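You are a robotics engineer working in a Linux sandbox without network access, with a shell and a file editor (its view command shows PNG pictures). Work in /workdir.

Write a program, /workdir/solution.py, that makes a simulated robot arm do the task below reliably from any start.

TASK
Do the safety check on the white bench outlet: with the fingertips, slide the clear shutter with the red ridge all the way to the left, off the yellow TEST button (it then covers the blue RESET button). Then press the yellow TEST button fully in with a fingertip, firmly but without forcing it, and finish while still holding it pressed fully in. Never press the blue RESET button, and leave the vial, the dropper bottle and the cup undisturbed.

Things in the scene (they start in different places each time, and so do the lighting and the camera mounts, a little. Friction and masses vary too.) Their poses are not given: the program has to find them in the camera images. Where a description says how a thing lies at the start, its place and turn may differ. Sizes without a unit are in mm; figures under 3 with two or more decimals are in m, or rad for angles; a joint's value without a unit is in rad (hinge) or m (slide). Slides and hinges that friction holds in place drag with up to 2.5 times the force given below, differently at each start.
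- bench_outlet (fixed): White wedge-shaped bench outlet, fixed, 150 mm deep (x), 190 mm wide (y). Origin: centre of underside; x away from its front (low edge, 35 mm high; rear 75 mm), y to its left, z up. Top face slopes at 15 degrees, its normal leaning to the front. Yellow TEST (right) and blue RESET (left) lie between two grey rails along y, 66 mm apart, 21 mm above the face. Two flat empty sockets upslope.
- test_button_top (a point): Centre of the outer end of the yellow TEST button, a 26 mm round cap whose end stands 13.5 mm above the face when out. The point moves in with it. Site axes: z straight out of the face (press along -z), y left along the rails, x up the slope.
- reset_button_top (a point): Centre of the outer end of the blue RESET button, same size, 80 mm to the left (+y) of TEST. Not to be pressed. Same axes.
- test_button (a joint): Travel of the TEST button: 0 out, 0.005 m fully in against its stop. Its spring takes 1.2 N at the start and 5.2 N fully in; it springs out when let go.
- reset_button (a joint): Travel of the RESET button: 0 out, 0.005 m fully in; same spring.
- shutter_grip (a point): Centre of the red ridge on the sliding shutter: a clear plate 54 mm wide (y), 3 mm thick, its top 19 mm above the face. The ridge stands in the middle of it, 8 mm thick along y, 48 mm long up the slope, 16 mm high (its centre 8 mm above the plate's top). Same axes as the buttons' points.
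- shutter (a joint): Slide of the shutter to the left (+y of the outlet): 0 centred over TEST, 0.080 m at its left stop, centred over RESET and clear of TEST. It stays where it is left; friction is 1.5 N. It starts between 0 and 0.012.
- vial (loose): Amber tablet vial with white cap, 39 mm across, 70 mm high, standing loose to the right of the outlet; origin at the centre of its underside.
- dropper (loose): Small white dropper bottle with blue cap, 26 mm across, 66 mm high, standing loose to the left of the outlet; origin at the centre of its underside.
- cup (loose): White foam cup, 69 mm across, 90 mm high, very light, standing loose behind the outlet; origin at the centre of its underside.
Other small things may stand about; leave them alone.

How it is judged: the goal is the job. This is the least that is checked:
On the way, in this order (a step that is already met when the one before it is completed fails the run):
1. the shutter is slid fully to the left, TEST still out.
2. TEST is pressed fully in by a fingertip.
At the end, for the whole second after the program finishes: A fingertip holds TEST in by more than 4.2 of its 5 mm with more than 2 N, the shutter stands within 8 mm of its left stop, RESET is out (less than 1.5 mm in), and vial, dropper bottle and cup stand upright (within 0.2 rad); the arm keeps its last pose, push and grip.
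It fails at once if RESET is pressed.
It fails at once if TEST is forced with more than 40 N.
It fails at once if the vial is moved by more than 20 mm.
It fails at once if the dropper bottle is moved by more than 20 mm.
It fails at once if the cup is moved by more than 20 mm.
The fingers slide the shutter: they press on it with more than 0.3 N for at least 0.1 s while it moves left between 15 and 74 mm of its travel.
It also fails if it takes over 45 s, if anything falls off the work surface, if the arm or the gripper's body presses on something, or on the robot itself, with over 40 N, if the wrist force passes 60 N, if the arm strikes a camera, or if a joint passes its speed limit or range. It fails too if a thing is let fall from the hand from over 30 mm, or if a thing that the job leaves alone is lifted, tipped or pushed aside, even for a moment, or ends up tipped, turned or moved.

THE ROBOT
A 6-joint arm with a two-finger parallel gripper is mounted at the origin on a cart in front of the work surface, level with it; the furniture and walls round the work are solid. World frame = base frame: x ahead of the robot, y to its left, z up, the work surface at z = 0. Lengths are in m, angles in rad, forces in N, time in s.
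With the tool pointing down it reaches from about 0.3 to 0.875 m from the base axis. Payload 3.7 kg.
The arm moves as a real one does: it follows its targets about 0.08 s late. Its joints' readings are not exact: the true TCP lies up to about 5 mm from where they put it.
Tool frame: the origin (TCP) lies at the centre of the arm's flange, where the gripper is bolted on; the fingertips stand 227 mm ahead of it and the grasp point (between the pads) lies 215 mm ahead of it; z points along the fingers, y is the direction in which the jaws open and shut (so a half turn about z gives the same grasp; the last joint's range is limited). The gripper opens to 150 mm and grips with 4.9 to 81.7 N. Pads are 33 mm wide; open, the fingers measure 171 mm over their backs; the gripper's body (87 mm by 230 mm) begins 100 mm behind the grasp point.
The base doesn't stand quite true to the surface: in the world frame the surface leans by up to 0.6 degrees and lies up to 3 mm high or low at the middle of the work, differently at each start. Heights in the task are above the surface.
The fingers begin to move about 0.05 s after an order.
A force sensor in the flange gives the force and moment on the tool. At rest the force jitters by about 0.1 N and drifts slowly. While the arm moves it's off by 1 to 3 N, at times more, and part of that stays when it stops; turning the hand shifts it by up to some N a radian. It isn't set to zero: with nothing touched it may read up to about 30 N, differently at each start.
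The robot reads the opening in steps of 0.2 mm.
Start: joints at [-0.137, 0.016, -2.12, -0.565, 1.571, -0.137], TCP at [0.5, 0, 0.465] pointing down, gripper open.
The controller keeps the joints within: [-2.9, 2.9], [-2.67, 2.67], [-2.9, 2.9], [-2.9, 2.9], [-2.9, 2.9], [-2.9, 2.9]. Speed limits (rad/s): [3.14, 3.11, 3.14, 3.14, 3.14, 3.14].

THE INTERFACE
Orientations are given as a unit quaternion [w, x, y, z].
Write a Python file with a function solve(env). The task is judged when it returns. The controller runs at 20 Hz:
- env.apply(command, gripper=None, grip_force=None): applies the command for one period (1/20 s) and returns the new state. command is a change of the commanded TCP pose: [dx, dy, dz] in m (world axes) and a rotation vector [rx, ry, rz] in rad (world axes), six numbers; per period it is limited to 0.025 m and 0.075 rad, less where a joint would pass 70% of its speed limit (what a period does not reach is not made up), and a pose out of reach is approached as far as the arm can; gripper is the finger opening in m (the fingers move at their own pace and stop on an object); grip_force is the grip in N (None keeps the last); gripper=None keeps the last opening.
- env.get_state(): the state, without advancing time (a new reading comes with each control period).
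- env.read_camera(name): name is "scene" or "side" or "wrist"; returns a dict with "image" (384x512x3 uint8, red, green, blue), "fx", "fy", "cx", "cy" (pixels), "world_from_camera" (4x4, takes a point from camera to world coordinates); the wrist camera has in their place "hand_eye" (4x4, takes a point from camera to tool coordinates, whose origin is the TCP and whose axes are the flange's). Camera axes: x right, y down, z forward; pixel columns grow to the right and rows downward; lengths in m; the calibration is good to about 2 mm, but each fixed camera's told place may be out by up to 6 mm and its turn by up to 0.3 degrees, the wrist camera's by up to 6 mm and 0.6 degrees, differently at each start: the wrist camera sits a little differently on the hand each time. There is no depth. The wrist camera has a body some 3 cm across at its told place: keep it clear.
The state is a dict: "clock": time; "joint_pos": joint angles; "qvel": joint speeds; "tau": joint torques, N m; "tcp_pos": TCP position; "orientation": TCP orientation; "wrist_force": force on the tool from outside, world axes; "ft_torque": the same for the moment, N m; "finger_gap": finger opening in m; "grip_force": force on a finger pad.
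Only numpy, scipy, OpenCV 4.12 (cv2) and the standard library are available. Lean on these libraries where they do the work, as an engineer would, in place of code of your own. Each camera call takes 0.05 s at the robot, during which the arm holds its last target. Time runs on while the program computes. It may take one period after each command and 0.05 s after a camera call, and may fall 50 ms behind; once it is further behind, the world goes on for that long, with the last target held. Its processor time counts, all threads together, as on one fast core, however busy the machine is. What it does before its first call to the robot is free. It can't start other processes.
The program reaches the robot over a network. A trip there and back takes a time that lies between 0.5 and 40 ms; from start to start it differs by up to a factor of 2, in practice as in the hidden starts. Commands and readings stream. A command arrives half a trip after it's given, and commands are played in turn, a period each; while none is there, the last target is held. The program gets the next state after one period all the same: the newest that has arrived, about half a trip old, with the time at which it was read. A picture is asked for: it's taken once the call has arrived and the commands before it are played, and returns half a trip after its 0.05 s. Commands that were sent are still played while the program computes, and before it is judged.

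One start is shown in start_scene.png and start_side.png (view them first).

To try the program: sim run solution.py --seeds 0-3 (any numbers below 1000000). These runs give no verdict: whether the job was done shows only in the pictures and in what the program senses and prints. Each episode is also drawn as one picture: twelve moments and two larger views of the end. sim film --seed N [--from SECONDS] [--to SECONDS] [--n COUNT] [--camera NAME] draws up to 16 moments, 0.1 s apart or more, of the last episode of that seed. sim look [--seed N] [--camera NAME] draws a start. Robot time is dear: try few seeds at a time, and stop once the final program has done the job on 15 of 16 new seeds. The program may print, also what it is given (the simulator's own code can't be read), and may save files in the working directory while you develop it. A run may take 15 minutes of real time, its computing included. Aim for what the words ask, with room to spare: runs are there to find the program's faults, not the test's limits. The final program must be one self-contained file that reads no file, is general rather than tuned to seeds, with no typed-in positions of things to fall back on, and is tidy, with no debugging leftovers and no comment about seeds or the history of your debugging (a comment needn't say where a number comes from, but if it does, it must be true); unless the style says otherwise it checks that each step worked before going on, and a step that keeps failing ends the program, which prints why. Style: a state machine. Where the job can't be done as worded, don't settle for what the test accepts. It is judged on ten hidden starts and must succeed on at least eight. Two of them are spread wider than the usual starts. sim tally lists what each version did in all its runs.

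View /workdir/start_scene.png

View /workdir/start_side.png

```bash
cd /workdir; ls -la; sim --help; sim run --help; sim look --help; sim film --help; nproc; python3 -c "import cv2, scipy; print(cv2.__version__, scipy.__version__)"
```

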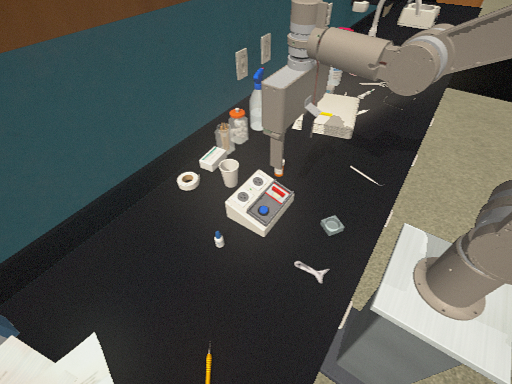

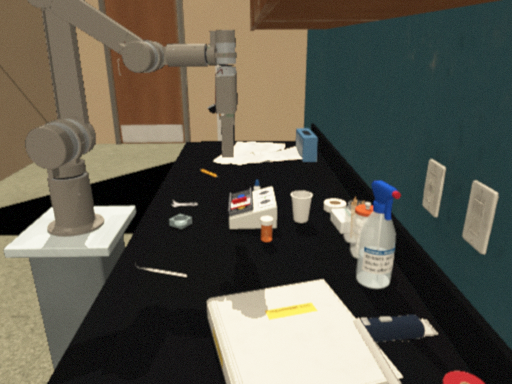

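```text
total 672
drwxr-xr-x  3 agent agent   4096 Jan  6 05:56 .
drwxr-xr-x 23 root  root    4096 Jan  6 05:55 ..
drwxr-xr-x  2 agent agent   4096 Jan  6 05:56 pics
-rw-r--r--  1 agent agent 348050 Jan  1  1970 start_scene.png
-rw-r--r--  1 agent agent 326801 Jan  1  1970 start_side.png
usage: sim [-h] {run,look,film,tally} ...

positional arguments:
  {run,look,film,tally}

options:
  -h, --help            show this help message and exit
usage: sim run [-h] [--seeds SEEDS] [--film] program

positional arguments:
  program

options:
  -h, --help     show this help message and exit
  --seeds SEEDS
  --film
usage: sim look [-h] [--seed SEED] [--camera CAMERA]

options:
  -h, --help       show this help message and exit
  --seed SEED
  --camera CAMERA
usage: sim film [-h] [--seed SEED] [--from START] [--to STOP] [--n N]
                [--camera CAMERA]

options:
  -h, --help       show this help message and exit
  --seed SEED
  --from START
  --to STOP
  --n N
  --camera CAMERA
4
4.12.0 1.16.1
```

```bash
cd /workdir; sim look --seed 0 --camera wrist; sim look --seed 1 --camera scene; sim look --seed 2; ls pics; sim tally
```

```text
picture: /workdir/pics/look_1.png
picture: /workdir/pics/look_2.png
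picture: /workdir/pics/look_3.png
look_1.png
look_2.png
look_3.png
no runs yet
```

View /workdir/pics/look_1.png

View /workdir/pics/look_2.png

View /workdir/pics/look_3.png

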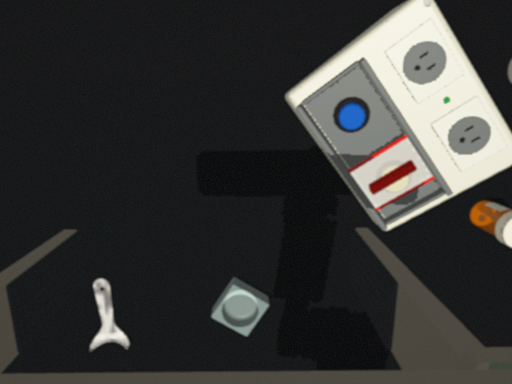

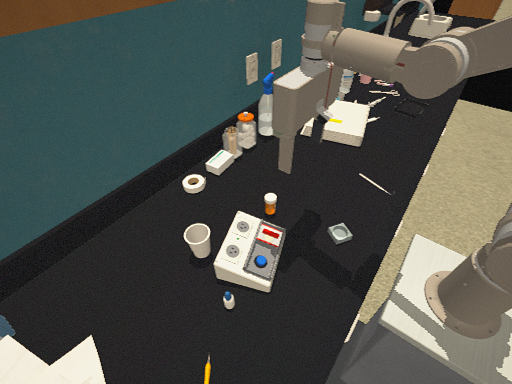

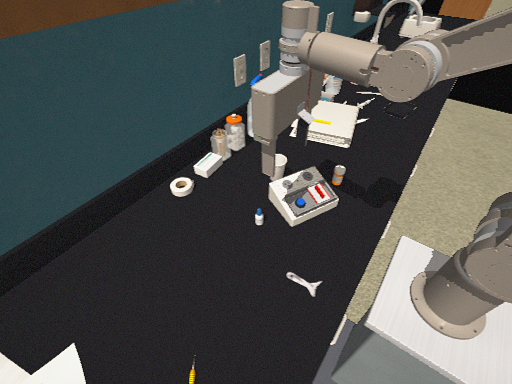

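```bash
cd /workdir; mkdir -p dev; cat > dev/probe.py <<'E'
import numpy as np, pickle, time, os
def solve(env):
    np.set_printoptions(precision=4,suppress=True)
    s=env.get_state(); print(s)
    d={'s':s}
    for n in ('scene','side','wrist'):
        c=env.read_camera(n); d[n]=c
        print(n,{k:v for k,v in c.items() if k!='image'})
    for i in range(30):
        s=env.apply(np.zeros(6),gripper=0.0,grip_force=30)
        if i%3==0: print(s['clock'],s['finger_gap'],s['wrist_force'],s['grip_force'])
    d['closed']=env.read_camera('wrist');d['closed_side']=env.read_camera('side');d['closed_scene']=env.read_camera('scene')
    k=len([f for f in os.listdir('dev') if f.startswith('probe_')])
    pickle.dump(d,open(f'dev/probe_{k}.pkl','wb'))
E
sim run dev/probe.py --seeds 0-1; ls dev pics
```

```text
seed 0: ran (3.23 s)
  peaks (forces smoothed over 0.04 s; joint_speed as a share of its limit): {'wrist_N': 0.03, 'joint_speed': 0.0}
  printed:
    {'clock': 0.0, 'joint_pos': array([-0.1368,  0.0164, -2.1205, -0.5643,  1.5708, -0.1368]), 'qvel': array([ 0.0011, -0.0006, -0.0021, -0.0011, -0.0009,  0.    ]), 'tau': array([ -0.0766, -17.2049,  16.8074,  -4.7983,  -0.0208,   0.011 ]), 'tcp_pos': array([0.4998, 0.    , 0.4647]), 'orientation': array([-0.0001,  1.    ,  0.    , -0.0009]), 'wrist_force': array([ 2.5016,  4.1634, -6.9325]), 'ft_torque': array([ 0.079 , -0.0668, -0.0102]), 'grip_force': 0.0, 'finger_gap': 0.149919}
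    scene {'fx': 264.4717543001953, 'fy': 264.4717543001953, 'cx': 261.0425752239578, 'cy': 194.44731504084177, 'world_from_camera': array([[-0.8409, -0.3764,  0.3888,  0.2307],
           [-0.5407,  0.6122, -0.5769,  0.4971],
           [-0.0209, -0.6954, -0.7183,  0.6719],
           [ 0.    ,  0.    ,  0.    ,  1.    ]])}
    side {'fx': 405.24786298181914, 'fy': 405.24786298181914, 'cx': 251.44328402289034, 'cy': 193.2535718732993, 'world_from_camera': array([[ 0.9984, -0.0382,  0.0411,  0.5155],
           [-0.0516, -0.3362,  0.9404, -1.2084],
           [-0.0221, -0.941 , -0.3376,  0.5197],
           [ 0.    ,  0.    ,  0.    ,  1.    ]])}
    wrist {'fx': 385.5156030713877, 'fy': 385.5156030713877, 'cx': 253.0441261625883, 'cy': 199.37197958972263, 'hand_eye': array([[ 0.0006, -0.9666, -0.2564,  0.086 ],
           [ 1.    ,  0.0004,  0.0007,  0.0221],
           [-0.0006, -0.2564,  0.9666,  0.0191],
           [ 0.    ,  0.    ,  0.    ,  1.    ]])}
    0.2583 0.149919 [ 2.4277  4.3114 -6.907 ] 0.0
    0.4083 0.135051 [ 2.2454  3.9978 -6.884 ] 0.0
    0.5583 0.10903199999999999 [ 2.2022  4.0556 -6.8626] 0.0
    0.7083 0.082482 [ 2.3987  3.9982 -6.9562] 0.0
    0.8583 0.055931999999999996 [ 2.4777  3.8919 -6.8379] 0.0
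    1.0083 0.029382 [ 2.5513  4.1235 -7.0862] 0.0
    1.1583 0.004248 [ 2.4548  3.9248 -7.0412] 0.0
    1.3083 0.000531 [ 2.5063  4.22   -6.7187] 0.0
    1.4583 0.000531 [ 2.4487  4.0716 -7.1991] 0.0
    1.6083 0.000531 [ 2.5929  4.1867 -6.8304] 0.0
seed 1: ran (3.22 s)
  peaks (forces smoothed over 0.04 s; joint_speed as a share of its limit): {'wrist_N': 0.03, 'joint_speed': 0.0}
  printed:
    {'clock': 0.0, 'joint_pos': array([-0.1368,  0.0162, -2.1205, -0.5643,  1.5708, -0.1368]), 'qvel': array([-0.0005, -0.0022, -0.0013, -0.001 ,  0.0028,  0.0018]), 'tau': array([  0.0163, -20.852 ,  16.8878,  -4.8054,   0.02  ,   0.0258]), 'tcp_pos': array([0.4998, 0.0001, 0.4648]), 'orientation': array([-0.0001,  1.    , -0.    , -0.0008]), 'wrist_force': array([ 0.4419, -4.4288, -1.8   ]), 'ft_torque': array([ 0.0002,  0.0356, -0.0634]), 'grip_force': 0.0, 'finger_gap': 0.149919}
    scene {'fx': 264.4717543001953, 'fy': 264.4717543001953, 'cx': 261.0425752239578, 'cy': 194.44731504084177, 'world_from_camera': array([[-0.8046, -0.4288,  0.4109,  0.2523],
           [-0.5939,  0.5777, -0.56  ,  0.5196],
           [ 0.0028, -0.6945, -0.7195,  0.6715],
           [ 0.    ,  0.    ,  0.    ,  1.    ]])}
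    side {'fx': 405.24786298181914, 'fy': 405.24786298181914, 'cx': 251.44328402289034, 'cy': 193.2535718732993, 'world_from_camera': array([[ 0.9992, -0.0308,  0.0256,  0.5375],
           [-0.0353, -0.3743,  0.9266, -1.2002],
           [-0.019 , -0.9268, -0.3751,  0.548 ],
           [ 0.    ,  0.    ,  0.    ,  1.    ]])}
    wrist {'fx': 385.5156030713877, 'fy': 385.5156030713877, 'cx': 253.0441261625883, 'cy': 199.37197958972263, 'hand_eye': array([[ 0.0006, -0.9666, -0.2564,  0.086 ],
           [ 1.    ,  0.0004,  0.0007,  0.0221],
           [-0.0006, -0.2564,  0.9666,  0.019 ],
           [ 0.    ,  0.    ,  0.    ,  1.    ]])}
    0.25 0.149919 [ 0.3343 -4.4345 -2.1134] 0.0
    0.4 0.133635 [ 0.5955 -4.4234 -1.8887] 0.0
    0.55 0.10743899999999999 [ 0.3584 -4.4547 -1.5235] 0.0
    0.7 0.081066 [ 0.3794 -4.1691 -1.7814] 0.0
    0.85 0.054515999999999995 [ 0.3439 -4.385  -1.6274] 0.0
    1.0 0.027965999999999998 [ 0.3634 -4.4485 -1.588 ] 0.0
    1.15 0.0035399999999999997 [ 0.3854 -4.322  -1.7949] 0.0
    1.3 0.000531 [ 0.3738 -4.5726 -1.7878] 0.0
    1.45 0.000531 [ 0.4408 -4.3612 -1.9187] 0.0
    1.6 0.000531 [ 0.2277 -4.5265 -1.8553] 0.0
seed 0 drawn, picture: /workdir/pics/film_2_0.png
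seed 1 drawn, picture: /workdir/pics/film_2_1.png
2 run
dev:
probe.py
probe_0.pkl
probe_1.pkl

pics:
film_2_0.png
film_2_1.png
look_1.png
look_2.png
look_3.png
```

```bash
cd /workdir; cat > dev/v.py <<'E'
import pickle,cv2,numpy as np
ims=[]
for k in (0,1):
    d=pickle.load(open(f'dev/probe_{k}.pkl','rb'))
    ims.append(np.hstack([cv2.resize(d[n]['image'],None,fx=2,fy=2,interpolation=cv2.INTER_CUBIC) for n in ('wrist','closed')]))
cv2.imwrite('dev/a.png',np.vstack(ims)[...,::-1])
d=pickle.load(open(f'dev/probe_0.pkl','rb'))
a=cv2.resize(d['closed_side']['image'][20:260,150:330],None,fx=4,fy=4,interpolation=cv2.INTER_CUBIC)
b=cv2.resize(d['closed_scene']['image'][20:260,190:370],None,fx=4,fy=4,interpolation=cv2.INTER_CUBIC)
cv2.imwrite('dev/b.png',np.hstack([a,b])[...,::-1])
E
python3 dev/v.py
```

View /workdir/dev/a.png

View /workdir/dev/b.png

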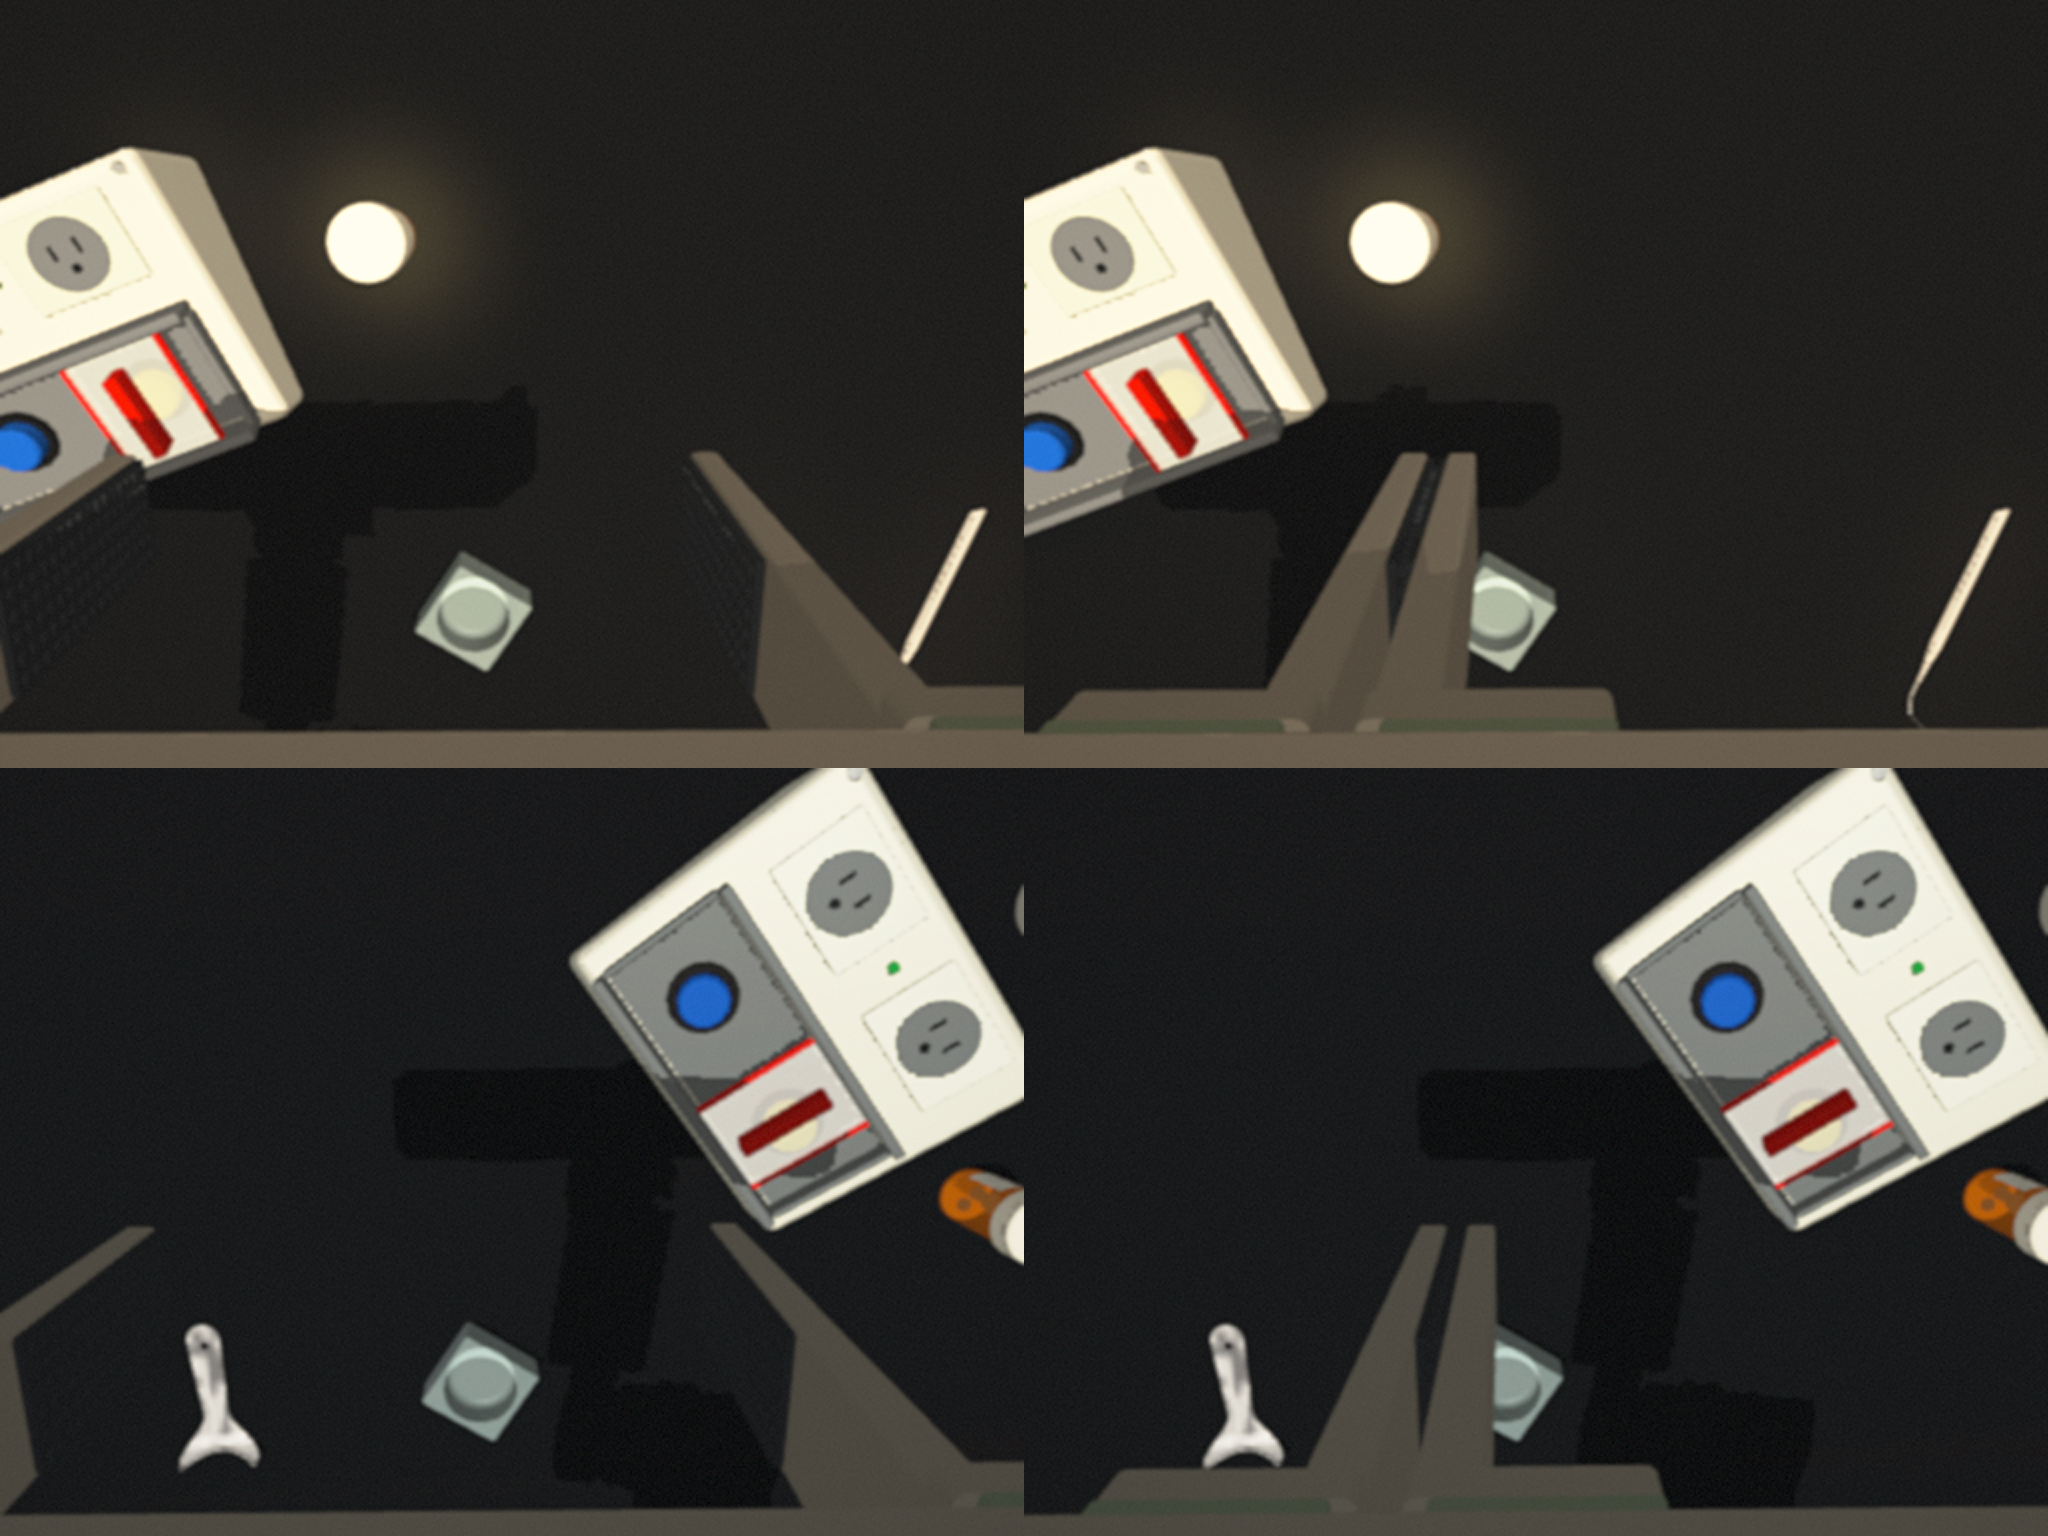

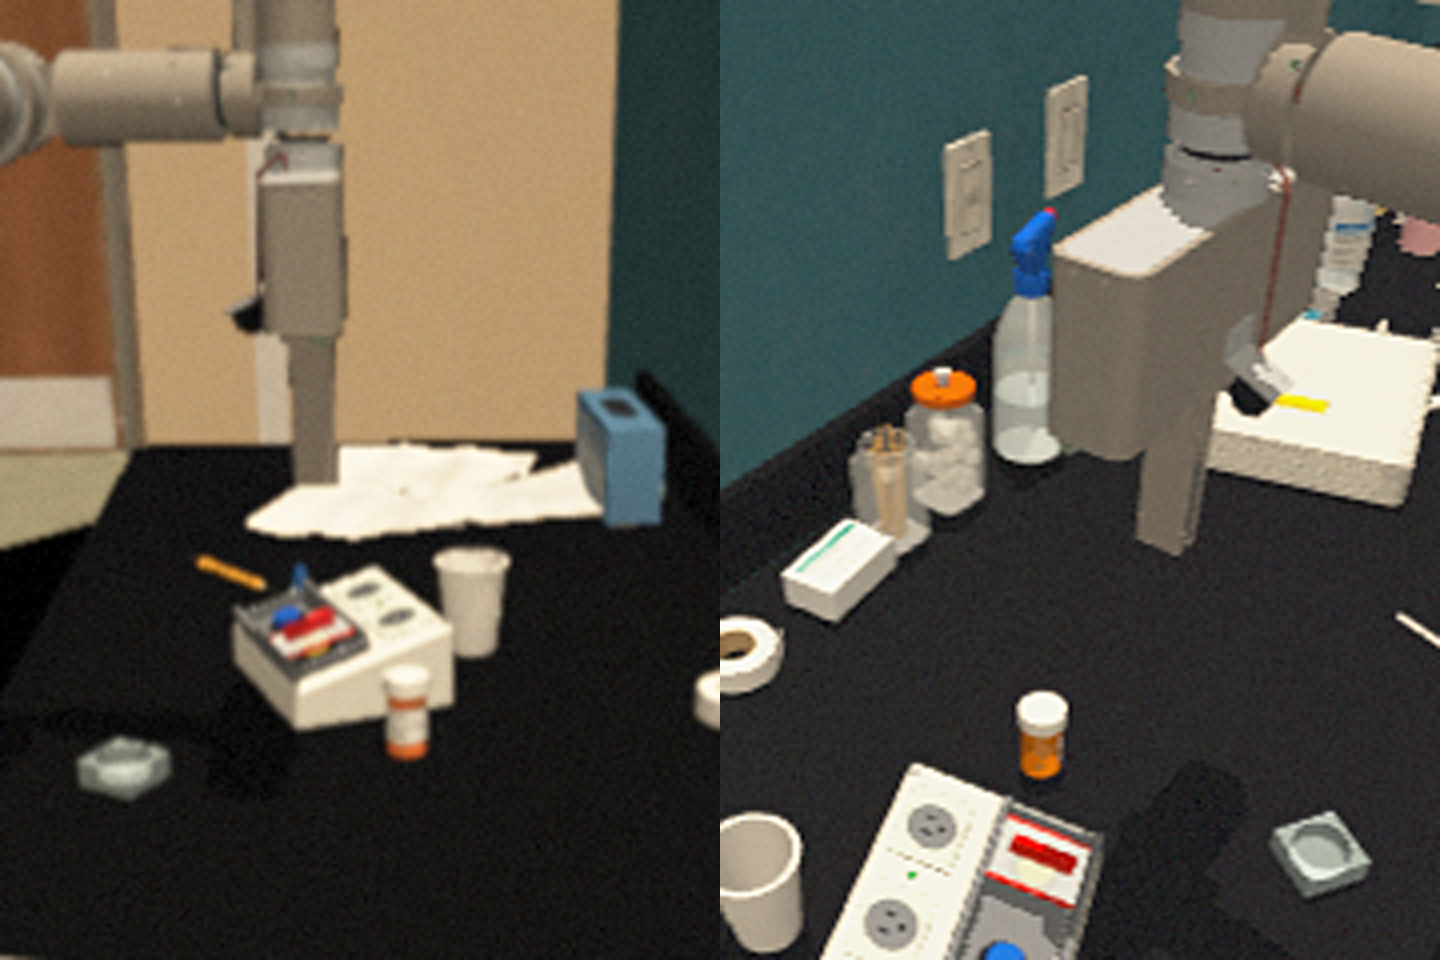

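```bash
cd /workdir; cat > dev/t.py <<'E'
import pickle,cv2,numpy as np
from scipy.spatial.transform import Rotation as R
np.set_printoptions(precision=4,suppress=True)
out=[]
for k in (0,1):
    d=pickle.load(open(f'dev/probe_{k}.pkl','rb'));s=d['s']
    T=np.eye(4);T[:3,:3]=R.from_quat(s['orientation'],scalar_first=True).as_matrix();T[:3,3]=s['tcp_pos']
    row=[]
    for n in ('closed_scene','closed_side','closed'):
        c=d[n];W=c['world_from_camera'] if 'world_from_camera' in c else T@c['hand_eye']
        h=cv2.cvtColor(c['image'],cv2.COLOR_RGB2HSV)
        b=cv2.inRange(h,(100,140,50),(125,255,255)); r=cv2.inRange(h,(0,150,45),(7,255,255))|cv2.inRange(h,(172,150,45),(180,255,255))
        v=c['image']//2; v[b>0]=(0,0,255); v[r>0]=(255,0,0); row.append(v)
        for nm,m,z in (('b',b,.058),('r',r,.071)):
            N,l,st,ce=cv2.connectedComponentsWithStats(m)
            for i in range(1,N):
                if st[i,4]<12: continue
                ray=W[:3,:3]@[(ce[i,0]-c['cx'])/c['fx'],(ce[i,1]-c['cy'])/c['fy'],1]
                p=W[:3,3]+ray*(z-W[2,3])/ray[2]
                if .3<p[0]<.8 and abs(p[1])<.4: print(k,n,nm,st[i,4],p,ray/-ray[2],np.median(h[l==i],axis=0))
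    out.append(np.hstack(row))
cv2.imwrite('dev/a.png',np.vstack(out)[...,::-1])
E
python3 dev/t.py
```

View /workdir/dev/a.png

```text
0 closed_scene b 84 [0.4622 0.2342 0.058 ] [ 0.3422 -0.4651 -1.    ] [106. 212. 226.]
0 closed_scene b 39 [0.4698 0.3551 0.058 ] [ 0.3546 -0.2682 -1.    ] [104. 173. 116.]
0 closed_scene r 19 [0.4937 0.1377 0.071 ] [ 0.4021 -0.636  -1.    ] [  2. 190. 222.]
0 closed_scene r 75 [0.4861 0.1564 0.071 ] [ 0.3893 -0.6048 -1.    ] [  2. 242. 173.]
0 closed_scene r 29 [0.4785 0.1866 0.071 ] [ 0.3767 -0.5544 -1.    ] [  2. 219. 215.]
0 closed_side b 17 [0.4663 0.2156 0.058 ] [-0.1452  2.8894 -1.    ] [109. 181. 181.]
0 closed_side r 48 [0.4897 0.1544 0.071 ] [-0.1003  2.8398 -1.    ] [  1.5 200.  193. ]
0 closed b 499 [0.4566 0.2341 0.058 ] [-0.3331  0.6609 -1.    ] [107. 211. 218.]
0 closed r 214 [0.4942 0.1373 0.071 ] [-0.2445  0.4255 -1.    ] [  2. 212. 228.]
0 closed r 142 [0.4754 0.1859 0.071 ] [-0.2946  0.5552 -1.    ] [  2.  181.  246.5]
0 closed r 562 [0.4791 0.1643 0.071 ] [-0.2847  0.4977 -1.    ] [  2. 239. 168.]
1 closed_scene b 13 [ 0.7108 -0.0747  0.058 ] [ 0.7822 -0.9315 -1.    ] [106. 151. 128.]
1 closed_scene b 38 [ 0.5635 -0.122   0.058 ] [ 0.5422 -1.0085 -1.    ] [109.  191.  210.5]
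1 closed_scene r 21 [ 0.5057 -0.1634  0.071 ] [ 0.4577 -1.0993 -1.    ] [  1. 190. 132.]
1 closed_side b 31 [ 0.7167 -0.0799  0.058 ] [ 0.4359  2.4442 -1.    ] [106. 163.  88.]
1 closed_side r 64 [ 0.5097 -0.1502  0.071 ] [-0.0129  2.3584 -1.    ] [  1.  206.5 127. ]
1 closed b 636 [ 0.567 -0.119  0.058] [-0.0484 -0.2501 -1.    ] [108. 212. 200.]
1 closed r 182 [ 0.534  -0.1451  0.071 ] [-0.1381 -0.3287 -1.    ] [  1.  198.  182.5]
1 closed r 454 [ 0.509  -0.1598  0.071 ] [-0.205  -0.3679 -1.    ] [  1. 228. 120.]
1 closed r 30 [ 0.505  -0.1955  0.071 ] [-0.2157 -0.4631 -1.    ] [  1.  183.5 215. ]
1 closed r 53 [ 0.4908 -0.1727  0.071 ] [-0.2537 -0.4023 -1.    ] [  1. 177. 117.]
1 closed r 14 [ 0.477  -0.1498  0.071 ] [-0.2905 -0.3411 -1.    ] [  1. 166. 175.]
```

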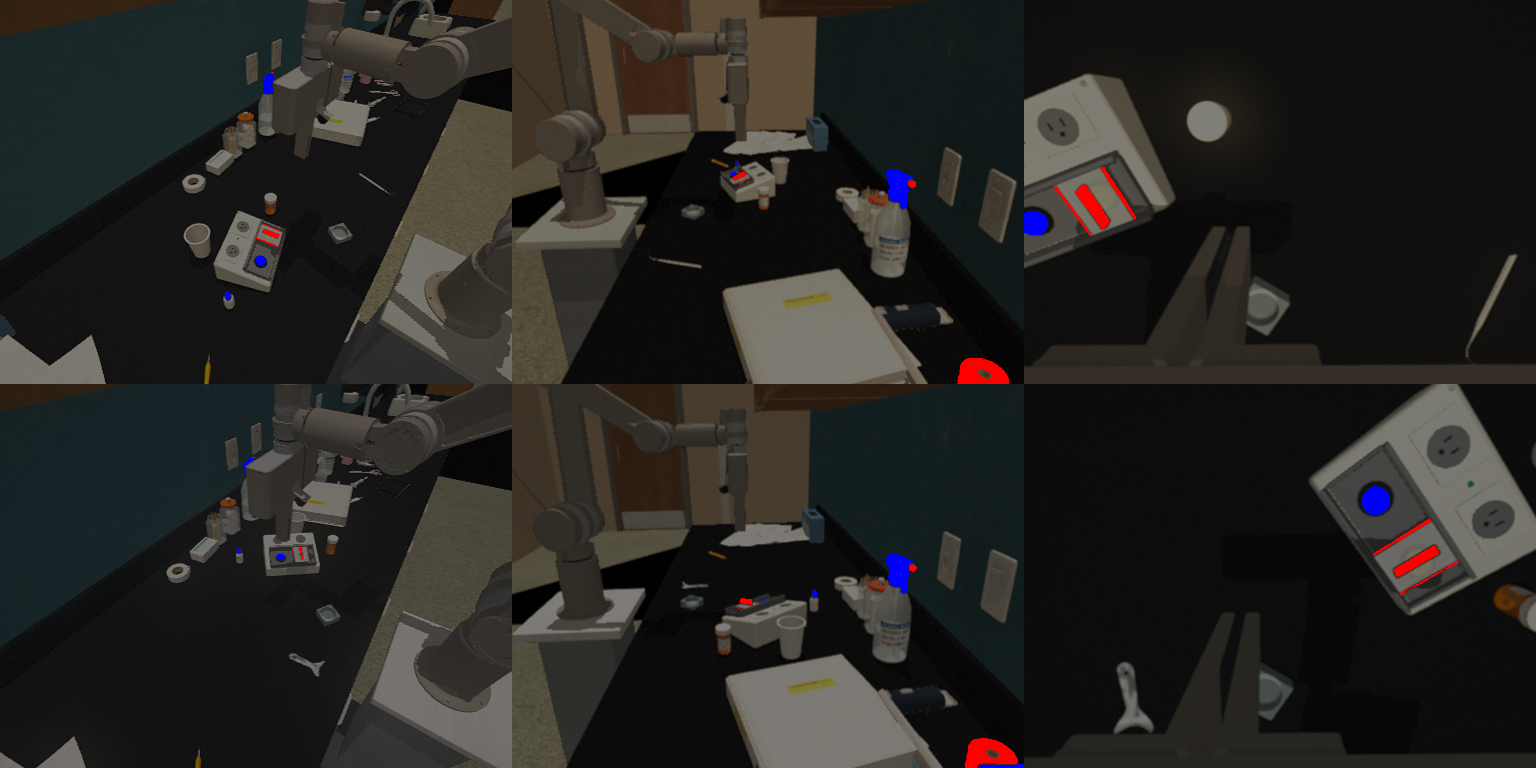

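```bash
cd /workdir; cat > solution.py <<'E'
"""Safety check on the bench outlet: slide the shutter left, then hold TEST in.

The shut fingertips do both jobs, square to the outlet's sloping face. The cameras
find the outlet; touch then fixes the height of the face and the place of the stop.

Panel frame: origin on the face under the centre of TEST, x up the slope, y to the
left along the rails, z out of the face. Units are m, rad, N and s.
"""
from dataclasses import dataclass

import cv2
import numpy as np
from scipy.spatial.transform import Rotation

# Outlet
SLOPE = np.radians(15)
FACE_HEIGHT = 0.045             # face above the bench, midway between the rails
BUTTON_SPACING = 0.080
CAP_TOP = 0.0135
CAP_DIAMETER = 0.026
BUTTON_TRAVEL = 0.005
RIDGE_MIDDLE = 0.027
RIDGE_TOP = 0.035
RIDGE_THICKNESS = 0.008
RIDGE_LENGTH = 0.048
WHITE_SPOTS = [(x, y, 0.0) for x in (0.048, 0.100) for y in (-0.035, 0.0, 0.04, 0.08, 0.115)]

# Robot
PERIOD = 0.05
TIP_REACH = 0.227
TIP_HALF_THICKNESS = 0.0105     # shut fingers, along the rails
GRIP_FORCE = 40.0

# Plan; heights are those of the fingertips above the face
VIEW_HEIGHT = 0.105
HOVER_HEIGHT = 0.055
SLIDE_HEIGHT = 0.026            # clears the rails and the plate, catches the ridge
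RIDGE_CLEARANCE = 0.012
TOUCH_FORCE = 4.0
STOP_FORCE = 9.0
HOLD_FORCE = 12.0
ABORT_FORCE = 28.0
MAX_TRIES = 3
TIME_LIMIT = 43.0

X, Y, Z = np.eye(3)
HSV_RANGES = {
    "blue": [((100, 130, 45), (125, 255, 255))],
    "red": [((0, 140, 40), (7, 255, 255)), ((172, 140, 40), (180, 255, 255))],
    "yellow": [((19, 130, 60), (36, 255, 255))],
}


class StepFailed(Exception):
    """A step did not work; the machine may try again."""


class Abort(Exception):
    """It is not safe or not possible to go on."""


@dataclass
class Panel:
    origin: np.ndarray
    yaw: float

    @property
    def rotation(self):
        return Rotation.from_euler("ZY", [self.yaw, -SLOPE])

    @property
    def tool_rotation(self):
        """Fingers into the face, jaws along the rails, wrist camera upslope."""
        return self.rotation * Rotation.from_rotvec(np.pi * X)

    def axis(self, direction):
        return self.rotation.apply(direction)

    def to_world(self, point):
        return self.origin + self.rotation.apply(point)

    def from_world(self, point):
        return self.rotation.inv().apply(point - self.origin)


class View:
    """One picture together with the camera's pose in the world."""

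    def __init__(self, shot, world_from_camera):
        self.hsv = cv2.cvtColor(shot["image"], cv2.COLOR_RGB2HSV)
        self.focal = np.array([shot["fx"], shot["fy"]])
        self.centre = np.array([shot["cx"], shot["cy"]])
        self.axes = world_from_camera[:3, :3]
        self.eye = world_from_camera[:3, 3]

    def project(self, points):
        local = (points - self.eye) @ self.axes
        return local[:, :2] / local[:, 2:] * self.focal + self.centre

    def blobs(self, colour, above_face, area, thinnest=1):
        """World centres of the patches of a colour that fit a part of this area and height."""
        height = FACE_HEIGHT + above_face * np.cos(SLOPE)
        mask = sum(cv2.inRange(self.hsv, low, high) for low, high in HSV_RANGES[colour])
        mask = cv2.morphologyEx(mask, cv2.MORPH_OPEN, np.ones((thinnest, thinnest), np.uint8))
        _, _, stats, centroids = cv2.connectedComponentsWithStats(mask)
        found = []
        for stat, pixel in zip(stats[1:], centroids[1:]):
            ray = self.axes @ np.append((pixel - self.centre) / self.focal, 1.0)
            if ray[2] > -0.1:
                continue
            depth = (height - self.eye[2]) / ray[2]
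            size = stat[cv2.CC_STAT_AREA] * depth**2 / self.focal.prod() / area
            if 0.3 < size < 3.5:
                found.append(self.eye + depth * ray)
        return found

    def caps(self, colour):
        return self.blobs(colour, CAP_TOP, np.pi * CAP_DIAMETER**2 / 4)

    def ridges(self, close_up):
        """Close up, the shutter's thin red edges are filtered out."""
        return self.blobs("red", RIDGE_MIDDLE, RIDGE_LENGTH * RIDGE_THICKNESS, 5 if close_up else 1)

    def whiteness(self, panel):
        """Share of the face's white spots that look white if the outlet stands at `panel`."""
        columns, rows = np.rint(self.project(panel.to_world(WHITE_SPOTS))).astype(int).T
        inside = (columns >= 0) & (columns < self.hsv.shape[1]) & (rows >= 0) & (rows < self.hsv.shape[0])
        _, saturation, value = self.hsv[rows[inside], columns[inside]].T
        return np.sum((saturation < 80) & (value > 80)) / len(WHITE_SPOTS)

    def find_outlet(self, close_up):
        """Best pairing of a blue cap and a red ridge: (score, panel, shutter travel) or None."""
        best = None
        for cap in self.caps("blue"):
            for ridge in self.ridges(close_up):
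                panel, travel = panel_from(cap, ridge)
                if not -0.015 < travel < 0.027:
                    continue
                score = self.whiteness(panel) - 10 * abs(travel - 0.006)
                if score > 0.35 and (best is None or score > best[0]):
                    best = score, panel, travel
        return best


def panel_from(reset_cap, ridge):
    """Panel frame and shutter travel that follow from the centres of RESET and the ridge."""
    dx, dy = (reset_cap - ridge)[:2]
    lean = (RIDGE_MIDDLE - CAP_TOP) * np.sin(SLOPE)
    panel = Panel(np.zeros(3), np.arctan2(-dx, dy) + np.arctan2(lean, np.hypot(dx, dy)))
    panel.origin = reset_cap - panel.axis([0, BUTTON_SPACING, CAP_TOP])
    return panel, panel.from_world(ridge)[1]


class Arm:
    """Moves the shut fingertips and reads the force on them."""

    def __init__(self, env):
        self.env = env
        self.state = env.get_state()
        self.target_pos = np.array(self.state["tcp_pos"])
        self.target_rot = self.rotation
        self.force_zero = np.array(self.state["wrist_force"])

    @property
    def rotation(self):
        return Rotation.from_quat(self.state["orientation"], scalar_first=True)

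    @property
    def tip(self):
        return self.state["tcp_pos"] + self.rotation.apply(TIP_REACH * Z)

    @property
    def force(self):
        return self.state["wrist_force"] - self.force_zero

    def step(self, pos, rot):
        command = np.r_[pos - self.target_pos, (rot * self.target_rot.inv()).as_rotvec()]
        self.state = self.env.apply(command, gripper=0.0, grip_force=GRIP_FORCE)
        self.target_pos, self.target_rot = pos, rot
        if self.state["clock"] > TIME_LIMIT:
            raise Abort("out of time")

    def shift(self, offset):
        self.step(self.target_pos + offset, self.target_rot)

    def wait(self, periods):
        """Hold the target; returns the mean force meanwhile."""
        forces = []
        for _ in range(periods):
            self.shift(0.0)
            forces.append(self.force)
        return np.mean(forces, axis=0)

    def tare(self):
        self.force_zero = self.force_zero + self.wait(4)

    def move(self, tip, rot=None, speed=0.25, turn_speed=0.9, settle=4):
        """Smooth straight move of the fingertips through free space; speeds are peaks."""
        start_rot = self.target_rot
        start = self.target_pos + start_rot.apply(TIP_REACH * Z)
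        turn = np.zeros(3) if rot is None else (rot * start_rot.inv()).as_rotvec()
        distance = np.linalg.norm(tip - start)
        duration = max(np.pi / 2 * max(distance / speed, np.linalg.norm(turn) / turn_speed),
                       2.5 * np.sqrt(distance), PERIOD)
        for phase in np.linspace(0, np.pi, int(np.ceil(duration / PERIOD)) + 1)[1:]:
            share = (1 - np.cos(phase)) / 2
            now = Rotation.from_rotvec(share * turn) * start_rot
            self.step(start + share * (tip - start) - now.apply(TIP_REACH * Z), now)
            if np.linalg.norm(self.force) > ABORT_FORCE:
                raise Abort("the hand met something on a free move")
        if settle:
            self.wait(settle)

    def push(self, direction, distance, speed, threshold):
        """Advance until the opposing force passes the threshold; tells whether it did."""
        for _ in range(int(np.ceil(distance / (speed * PERIOD)))):
            self.shift(direction * speed * PERIOD)
            if -self.force @ direction > threshold:
                return True
            if np.linalg.norm(self.force) > ABORT_FORCE:
                raise Abort("the fingers are jammed sideways")
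        return False

    def look(self, camera):
        shot = self.env.read_camera(camera)
        if camera != "wrist":
            return View(shot, np.asarray(shot["world_from_camera"]))
        world_from_tool = np.eye(4)
        world_from_tool[:3, :3] = self.rotation.as_matrix()
        world_from_tool[:3, 3] = self.state["tcp_pos"]
        self.eye_in_tool = np.asarray(shot["hand_eye"])[:3, 3]
        return View(shot, world_from_tool @ shot["hand_eye"])


def solve(env):
    arm = Arm(env)
    found = [arm.look(c).find_outlet(False) for c in ("scene", "side", "wrist")]
    print([f and (round(f[0],2), f[1], round(f[2],4)) for f in found])
    _, panel, travel = max((f for f in found if f), key=lambda f: f[0])
    ex, ey = arm.eye_in_tool[:2]
    for _ in range(2):
        view_tip = panel.to_world([-ex, 0.04 + ey, VIEW_HEIGHT])
        arm.move(view_tip, panel.tool_rotation, settle=6)
        s, panel, travel = arm.look("wrist").find_outlet(True)
        print(s, panel, travel, arm.tip - view_tip)
    n, left = panel.axis(Z), panel.axis(Y)
    env.mark("hover", panel)
    arm.move(panel.to_world([0, travel, HOVER_HEIGHT]), panel.tool_rotation)
    arm.tare()
    env.mark("touch", panel)
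    print(arm.push(-n, 0.035, 0.010, TOUCH_FORCE))
    arm.wait(6); arm.look("wrist")
    h = panel.from_world(arm.tip)[2]
    print("ridge top", h)
    panel.origin = panel.origin + n * (h - RIDGE_TOP)
    env.mark("side", panel)
    y0 = travel - 0.004 - TIP_HALF_THICKNESS - RIDGE_CLEARANCE
    arm.move(panel.to_world([0, travel, RIDGE_TOP + .008]), settle=0)
    arm.move(panel.to_world([0, y0, RIDGE_TOP + .008]), settle=0)
    arm.move(panel.to_world([0, y0, SLIDE_HEIGHT]))
    arm.tare()
    env.mark("slide", panel)
    print(arm.push(left, 0.054 - y0, 0.04, STOP_FORCE))
    print(arm.push(left, 0.025, 0.010, STOP_FORCE))
    arm.wait(6); arm.look("wrist")
    yc = panel.from_world(arm.tip)[1]
    print("stop", yc)
    env.mark("back", panel)
    arm.move(panel.to_world([0, yc - .008, SLIDE_HEIGHT]), settle=0)
    arm.move(panel.to_world([0, yc - .008, HOVER_HEIGHT]), settle=0)
    arm.move(view_tip, settle=6)
    v = arm.look("wrist")
    print([panel.from_world(p) for p in v.caps("yellow")], [panel.from_world(p) for p in v.ridges(True)])
    arm.move(panel.to_world([0, yc - .0655, HOVER_HEIGHT]), settle=0)
    arm.move(panel.to_world([0, yc - .0655, CAP_TOP + .006]))
    arm.tare(); arm.look("wrist")
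    env.mark("press", panel)
    print(arm.push(-n, 0.016, 0.005, 9))
    arm.wait(20); arm.look("wrist")
E
cat > dev/wrap.py <<'E'

_solve = solve
def solve(env):
    import pickle, os
    np.set_printoptions(precision=4, suppress=True)
    log = {'steps': [], 'shots': [], 'marks': []}
    class W:
        def get_state(s): return env.get_state()
        def apply(s, c, **k):
            r = env.apply(c, **k); log['steps'].append((np.array(c), r)); return r
        def read_camera(s, n):
            r = env.read_camera(n); log['shots'].append((n, len(log['steps']), r)); return r
        def mark(s, n, p): log['marks'].append((n, len(log['steps']), p.origin.copy(), p.yaw))
    tag = '%d' % (abs(env.get_state()['wrist_force'][0]) * 1e4)
    print('log', tag)
    try: _solve(W())
    finally: pickle.dump(log, open(f'dev/log_{tag}.pkl', 'wb'))
E
cat > dev/t2.py <<'E'
import sys;sys.path.insert(0,'.')
from solution import *
import pickle
np.set_printoptions(precision=4,suppress=True)
for k in (0,1):
    d=pickle.load(open(f'dev/probe_{k}.pkl','rb'));s=d['s']
    T=np.eye(4);T[:3,:3]=Rotation.from_quat(s['orientation'],scalar_first=True).as_matrix();T[:3,3]=s['tcp_pos']
    for n in ('scene','side','wrist'):
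        c=d[n];W=c['world_from_camera'] if 'world_from_camera' in c else T@c['hand_eye']
        print(k,n,View(c,W).find_outlet(n=='wrist'))
E
python3 dev/t2.py
```

```text
0 scene (np.float64(0.9253148605323784), Panel(origin=array([0.4921, 0.1602, 0.045 ]), yaw=np.float64(0.3392290332231229)), np.float64(-0.001468513946762153))
0 side (np.float64(0.9000267086192515), Panel(origin=array([0.5026, 0.1426, 0.045 ]), yaw=np.float64(0.43106433830179836)), np.float64(0.01599732913807485))
0 wrist (np.float64(0.4909445378937158), Panel(origin=array([0.4878, 0.1602, 0.045 ]), yaw=np.float64(0.3556057193884133)), np.float64(0.00690554621062842))
1 scene (np.float64(0.6598878513931254), Panel(origin=array([ 0.5022, -0.175 ,  0.045 ]), yaw=np.float64(-0.8981969512627388)), np.float64(0.010011214860687448))
1 side None
1 wrist (np.float64(0.9690115274461875), Panel(origin=array([ 0.5061, -0.1708,  0.045 ]), yaw=np.float64(-0.9097577832137663)), np.float64(0.009098847255381255))
```

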